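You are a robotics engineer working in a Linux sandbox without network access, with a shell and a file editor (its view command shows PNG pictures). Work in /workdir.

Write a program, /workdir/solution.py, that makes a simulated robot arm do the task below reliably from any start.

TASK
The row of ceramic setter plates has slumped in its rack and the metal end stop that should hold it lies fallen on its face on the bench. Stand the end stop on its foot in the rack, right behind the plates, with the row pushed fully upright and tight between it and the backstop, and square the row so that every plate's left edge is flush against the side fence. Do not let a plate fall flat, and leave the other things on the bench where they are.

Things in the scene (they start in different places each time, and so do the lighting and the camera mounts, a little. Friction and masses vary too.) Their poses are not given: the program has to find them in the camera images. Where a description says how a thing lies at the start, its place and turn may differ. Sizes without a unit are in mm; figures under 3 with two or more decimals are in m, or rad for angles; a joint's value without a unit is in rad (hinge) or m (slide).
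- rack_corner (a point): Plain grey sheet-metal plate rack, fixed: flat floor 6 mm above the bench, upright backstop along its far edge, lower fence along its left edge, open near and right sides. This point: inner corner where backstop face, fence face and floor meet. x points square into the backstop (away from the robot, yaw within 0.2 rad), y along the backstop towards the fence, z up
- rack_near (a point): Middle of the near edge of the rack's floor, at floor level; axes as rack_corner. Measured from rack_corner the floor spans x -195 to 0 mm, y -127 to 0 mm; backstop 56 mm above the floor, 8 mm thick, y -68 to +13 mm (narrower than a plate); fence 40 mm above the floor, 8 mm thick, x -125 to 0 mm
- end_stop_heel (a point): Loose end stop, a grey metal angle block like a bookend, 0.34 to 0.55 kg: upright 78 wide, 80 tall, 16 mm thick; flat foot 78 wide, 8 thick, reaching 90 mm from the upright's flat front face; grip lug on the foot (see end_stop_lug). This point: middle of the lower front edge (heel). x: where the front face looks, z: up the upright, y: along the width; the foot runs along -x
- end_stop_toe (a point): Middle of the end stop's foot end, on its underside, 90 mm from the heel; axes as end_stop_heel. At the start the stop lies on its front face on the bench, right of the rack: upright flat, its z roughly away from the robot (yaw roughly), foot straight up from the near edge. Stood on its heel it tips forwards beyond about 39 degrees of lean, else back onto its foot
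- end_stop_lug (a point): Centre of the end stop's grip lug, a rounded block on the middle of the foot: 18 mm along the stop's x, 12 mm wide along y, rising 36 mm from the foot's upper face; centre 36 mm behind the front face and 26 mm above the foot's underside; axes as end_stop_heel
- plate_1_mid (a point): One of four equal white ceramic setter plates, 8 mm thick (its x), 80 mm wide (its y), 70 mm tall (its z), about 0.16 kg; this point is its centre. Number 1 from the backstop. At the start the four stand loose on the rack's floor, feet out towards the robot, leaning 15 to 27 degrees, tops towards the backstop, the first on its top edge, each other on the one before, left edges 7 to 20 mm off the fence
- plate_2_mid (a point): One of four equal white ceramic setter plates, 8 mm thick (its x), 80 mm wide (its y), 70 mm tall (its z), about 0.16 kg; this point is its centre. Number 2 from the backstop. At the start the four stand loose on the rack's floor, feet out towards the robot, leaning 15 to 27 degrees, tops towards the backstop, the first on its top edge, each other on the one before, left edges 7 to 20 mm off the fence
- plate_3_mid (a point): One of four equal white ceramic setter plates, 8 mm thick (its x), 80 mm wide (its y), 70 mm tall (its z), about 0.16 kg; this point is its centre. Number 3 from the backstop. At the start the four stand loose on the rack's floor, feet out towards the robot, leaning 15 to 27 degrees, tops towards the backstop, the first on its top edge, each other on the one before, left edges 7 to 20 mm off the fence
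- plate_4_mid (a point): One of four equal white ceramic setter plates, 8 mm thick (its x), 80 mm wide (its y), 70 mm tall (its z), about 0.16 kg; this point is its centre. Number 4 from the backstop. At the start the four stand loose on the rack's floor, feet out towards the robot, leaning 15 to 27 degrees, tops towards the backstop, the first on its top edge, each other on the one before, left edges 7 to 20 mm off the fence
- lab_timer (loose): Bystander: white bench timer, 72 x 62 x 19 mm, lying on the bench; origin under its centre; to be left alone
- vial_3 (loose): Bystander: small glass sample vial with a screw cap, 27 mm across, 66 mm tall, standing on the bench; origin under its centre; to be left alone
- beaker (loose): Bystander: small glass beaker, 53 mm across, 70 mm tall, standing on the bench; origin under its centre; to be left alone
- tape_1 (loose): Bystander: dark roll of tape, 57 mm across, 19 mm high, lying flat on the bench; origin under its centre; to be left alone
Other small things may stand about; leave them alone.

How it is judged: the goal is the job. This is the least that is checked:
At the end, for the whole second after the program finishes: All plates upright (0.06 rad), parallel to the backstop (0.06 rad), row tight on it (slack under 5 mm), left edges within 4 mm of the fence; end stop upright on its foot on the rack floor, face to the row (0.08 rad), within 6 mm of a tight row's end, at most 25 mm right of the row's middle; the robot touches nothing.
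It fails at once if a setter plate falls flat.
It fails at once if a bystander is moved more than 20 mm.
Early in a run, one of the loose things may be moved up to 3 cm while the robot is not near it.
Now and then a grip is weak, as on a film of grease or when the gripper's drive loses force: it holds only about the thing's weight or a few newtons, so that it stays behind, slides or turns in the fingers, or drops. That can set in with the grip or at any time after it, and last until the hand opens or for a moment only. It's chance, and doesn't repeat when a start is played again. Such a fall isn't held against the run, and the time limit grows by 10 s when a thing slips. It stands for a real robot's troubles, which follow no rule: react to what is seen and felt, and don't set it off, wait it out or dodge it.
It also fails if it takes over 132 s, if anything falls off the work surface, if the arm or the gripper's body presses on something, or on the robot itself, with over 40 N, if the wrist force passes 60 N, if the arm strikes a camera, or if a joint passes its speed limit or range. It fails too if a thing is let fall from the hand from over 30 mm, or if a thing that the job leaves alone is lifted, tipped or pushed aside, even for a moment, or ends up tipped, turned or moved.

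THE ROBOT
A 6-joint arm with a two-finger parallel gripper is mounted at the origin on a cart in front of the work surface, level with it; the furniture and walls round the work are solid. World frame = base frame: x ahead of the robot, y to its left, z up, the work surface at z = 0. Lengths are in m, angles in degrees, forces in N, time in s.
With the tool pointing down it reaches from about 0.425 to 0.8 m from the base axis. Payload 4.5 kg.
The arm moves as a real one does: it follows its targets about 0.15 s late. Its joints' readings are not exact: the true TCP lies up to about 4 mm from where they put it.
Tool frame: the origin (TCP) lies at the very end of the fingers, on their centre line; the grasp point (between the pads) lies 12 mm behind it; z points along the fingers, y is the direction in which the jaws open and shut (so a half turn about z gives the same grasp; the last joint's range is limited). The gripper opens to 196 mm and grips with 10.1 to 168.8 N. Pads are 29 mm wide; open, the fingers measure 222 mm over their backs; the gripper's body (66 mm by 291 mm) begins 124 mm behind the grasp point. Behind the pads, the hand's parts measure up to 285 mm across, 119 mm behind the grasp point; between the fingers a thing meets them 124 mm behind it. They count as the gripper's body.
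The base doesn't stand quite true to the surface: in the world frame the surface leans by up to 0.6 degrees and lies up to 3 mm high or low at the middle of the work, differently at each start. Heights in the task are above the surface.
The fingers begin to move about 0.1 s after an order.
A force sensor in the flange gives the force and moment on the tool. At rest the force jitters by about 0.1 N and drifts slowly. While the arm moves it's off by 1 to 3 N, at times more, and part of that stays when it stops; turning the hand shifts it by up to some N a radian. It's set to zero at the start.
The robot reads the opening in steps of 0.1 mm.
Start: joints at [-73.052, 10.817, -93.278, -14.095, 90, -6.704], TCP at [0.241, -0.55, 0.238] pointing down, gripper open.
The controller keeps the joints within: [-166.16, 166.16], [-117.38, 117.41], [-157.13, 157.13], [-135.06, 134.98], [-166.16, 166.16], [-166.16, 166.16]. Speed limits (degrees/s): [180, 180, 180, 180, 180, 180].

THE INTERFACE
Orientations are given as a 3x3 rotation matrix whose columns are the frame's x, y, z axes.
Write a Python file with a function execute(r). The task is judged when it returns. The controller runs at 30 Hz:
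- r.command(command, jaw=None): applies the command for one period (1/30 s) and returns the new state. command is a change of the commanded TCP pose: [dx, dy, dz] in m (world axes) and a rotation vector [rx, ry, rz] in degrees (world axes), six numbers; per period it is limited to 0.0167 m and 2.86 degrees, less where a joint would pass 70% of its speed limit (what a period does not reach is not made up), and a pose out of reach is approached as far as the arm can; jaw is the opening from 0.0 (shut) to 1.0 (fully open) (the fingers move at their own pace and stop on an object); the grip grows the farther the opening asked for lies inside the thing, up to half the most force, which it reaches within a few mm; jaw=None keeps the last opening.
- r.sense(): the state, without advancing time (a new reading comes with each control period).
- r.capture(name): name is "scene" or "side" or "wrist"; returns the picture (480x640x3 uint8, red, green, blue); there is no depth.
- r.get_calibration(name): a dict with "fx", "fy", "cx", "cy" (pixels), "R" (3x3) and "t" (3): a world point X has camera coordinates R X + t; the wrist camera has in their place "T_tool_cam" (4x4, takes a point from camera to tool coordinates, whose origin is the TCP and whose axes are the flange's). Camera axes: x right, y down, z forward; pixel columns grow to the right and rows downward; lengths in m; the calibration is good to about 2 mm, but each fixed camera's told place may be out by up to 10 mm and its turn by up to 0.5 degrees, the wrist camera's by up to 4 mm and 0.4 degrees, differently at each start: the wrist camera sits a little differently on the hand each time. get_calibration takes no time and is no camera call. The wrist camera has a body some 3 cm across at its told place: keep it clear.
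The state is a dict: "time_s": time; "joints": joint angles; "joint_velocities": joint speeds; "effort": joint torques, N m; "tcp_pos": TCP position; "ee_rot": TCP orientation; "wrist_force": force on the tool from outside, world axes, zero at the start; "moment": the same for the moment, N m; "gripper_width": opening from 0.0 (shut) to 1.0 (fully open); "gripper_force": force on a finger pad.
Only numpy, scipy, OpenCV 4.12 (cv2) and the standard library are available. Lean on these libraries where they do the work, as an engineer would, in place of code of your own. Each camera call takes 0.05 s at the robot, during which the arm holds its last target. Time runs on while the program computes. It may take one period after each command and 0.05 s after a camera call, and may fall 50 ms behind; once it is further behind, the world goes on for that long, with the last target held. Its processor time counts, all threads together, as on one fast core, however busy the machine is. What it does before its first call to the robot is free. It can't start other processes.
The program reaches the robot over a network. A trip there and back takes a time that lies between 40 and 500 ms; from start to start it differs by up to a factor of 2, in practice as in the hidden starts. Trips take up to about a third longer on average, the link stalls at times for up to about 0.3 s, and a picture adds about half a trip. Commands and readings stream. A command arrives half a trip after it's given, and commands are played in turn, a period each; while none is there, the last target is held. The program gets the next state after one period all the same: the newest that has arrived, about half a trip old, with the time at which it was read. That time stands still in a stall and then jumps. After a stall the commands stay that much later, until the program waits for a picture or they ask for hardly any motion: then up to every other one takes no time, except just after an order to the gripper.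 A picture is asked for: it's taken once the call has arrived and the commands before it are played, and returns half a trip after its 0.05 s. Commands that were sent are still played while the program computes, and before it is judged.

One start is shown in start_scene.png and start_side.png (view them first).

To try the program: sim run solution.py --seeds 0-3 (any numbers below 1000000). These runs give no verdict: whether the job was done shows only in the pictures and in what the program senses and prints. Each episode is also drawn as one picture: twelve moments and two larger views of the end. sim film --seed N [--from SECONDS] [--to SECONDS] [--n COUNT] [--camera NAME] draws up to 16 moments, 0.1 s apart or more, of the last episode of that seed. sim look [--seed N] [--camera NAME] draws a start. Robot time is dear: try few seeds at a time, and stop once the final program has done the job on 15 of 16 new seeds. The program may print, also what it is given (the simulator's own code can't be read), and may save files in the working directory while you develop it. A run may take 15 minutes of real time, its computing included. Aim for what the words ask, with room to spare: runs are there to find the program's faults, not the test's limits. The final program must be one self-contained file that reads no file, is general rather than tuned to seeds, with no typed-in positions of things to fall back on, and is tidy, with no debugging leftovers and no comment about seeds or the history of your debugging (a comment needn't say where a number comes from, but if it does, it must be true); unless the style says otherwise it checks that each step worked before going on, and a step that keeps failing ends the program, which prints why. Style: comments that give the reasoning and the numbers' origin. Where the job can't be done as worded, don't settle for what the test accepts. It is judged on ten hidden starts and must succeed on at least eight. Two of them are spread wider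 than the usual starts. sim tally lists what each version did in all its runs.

View /workdir/start_scene.png

View /workdir/start_side.png

```bash
cd /workdir; ls -la; sim --help; sim run --help; sim film --help; sim look --help; nproc; python3 -c "import cv2,scipy,numpy;print(cv2.__version__,scipy.__version__,numpy.__version__)"
```

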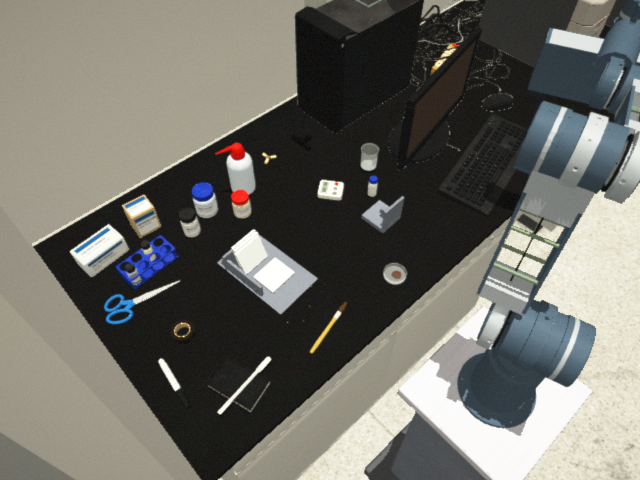

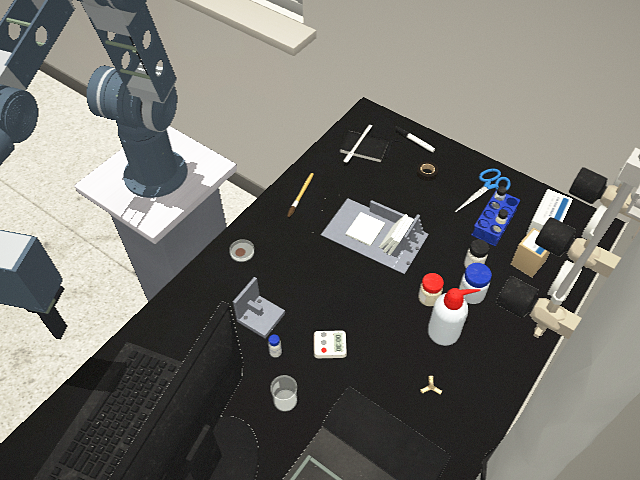

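```text
total 1036
drwxr-xr-x  3 agent agent   4096 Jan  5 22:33 .
drwxr-xr-x 23 root  root    4096 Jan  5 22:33 ..
drwxr-xr-x  2 agent agent   4096 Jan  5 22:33 pics
-rw-r--r--  1 agent agent 513499 Jan  1  1970 start_scene.png
-rw-r--r--  1 agent agent 530243 Jan  1  1970 start_side.png
usage: sim [-h] {run,look,film,tally} ...

positional arguments:
  {run,look,film,tally}

options:
  -h, --help            show this help message and exit
usage: sim run [-h] [--seeds SEEDS] [--film] program

positional arguments:
  program

options:
  -h, --help     show this help message and exit
  --seeds SEEDS
  --film
usage: sim film [-h] [--seed SEED] [--from START] [--to STOP] [--n N]
                [--camera CAMERA]

options:
  -h, --help       show this help message and exit
  --seed SEED
  --from START
  --to STOP
  --n N
  --camera CAMERA
usage: sim look [-h] [--seed SEED] [--camera CAMERA]

options:
  -h, --help       show this help message and exit
  --seed SEED
  --camera CAMERA
4
4.12.0 1.16.1 2.3.5
```

```bash
cd /workdir; ls pics; python3 -c "
import cv2,numpy as np
a=cv2.imread('start_scene.png')[160:340,200:440];b=cv2.imread('start_side.png')[180:360,210:450]
cv2.imwrite('z.png',np.vstack([cv2.resize(x,None,fx=4,fy=4,interpolation=cv2.INTER_CUBIC) for x in (a,b)]))"; sim look --seed 1; sim look --seed 2 --camera side; sim look --seed 1 --camera wrist; sim tally
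```

View /workdir/z.png

```text
picture: /workdir/pics/look_1.png
picture: /workdir/pics/look_2.png
picture: /workdir/pics/look_3.png
no runs yet
```

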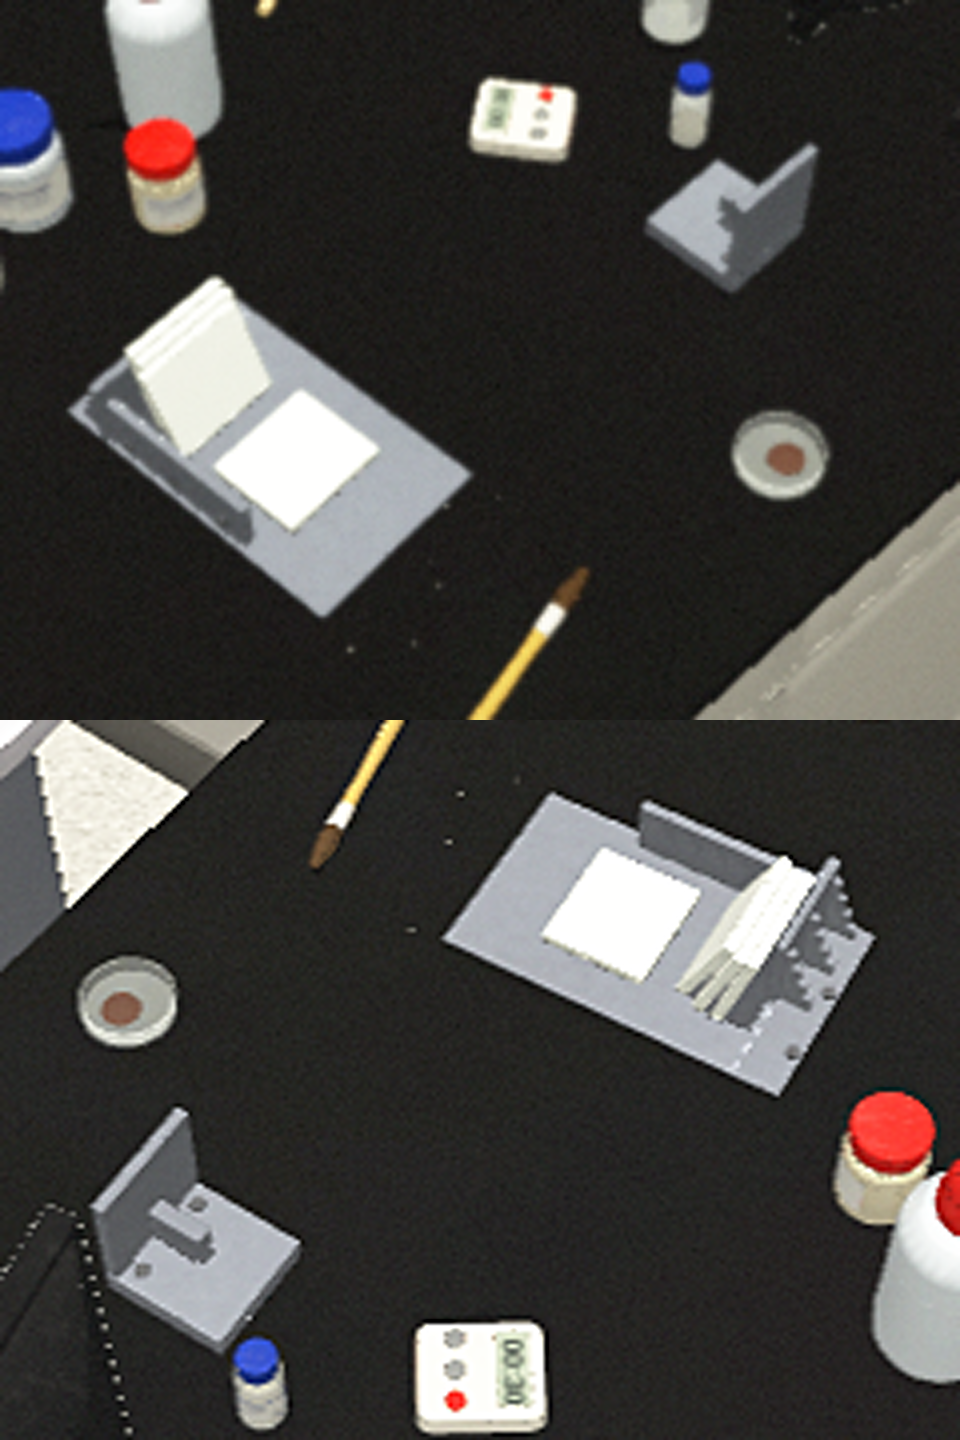

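View /workdir/pics/look_1.png

View /workdir/pics/look_2.png

View /workdir/pics/look_3.png

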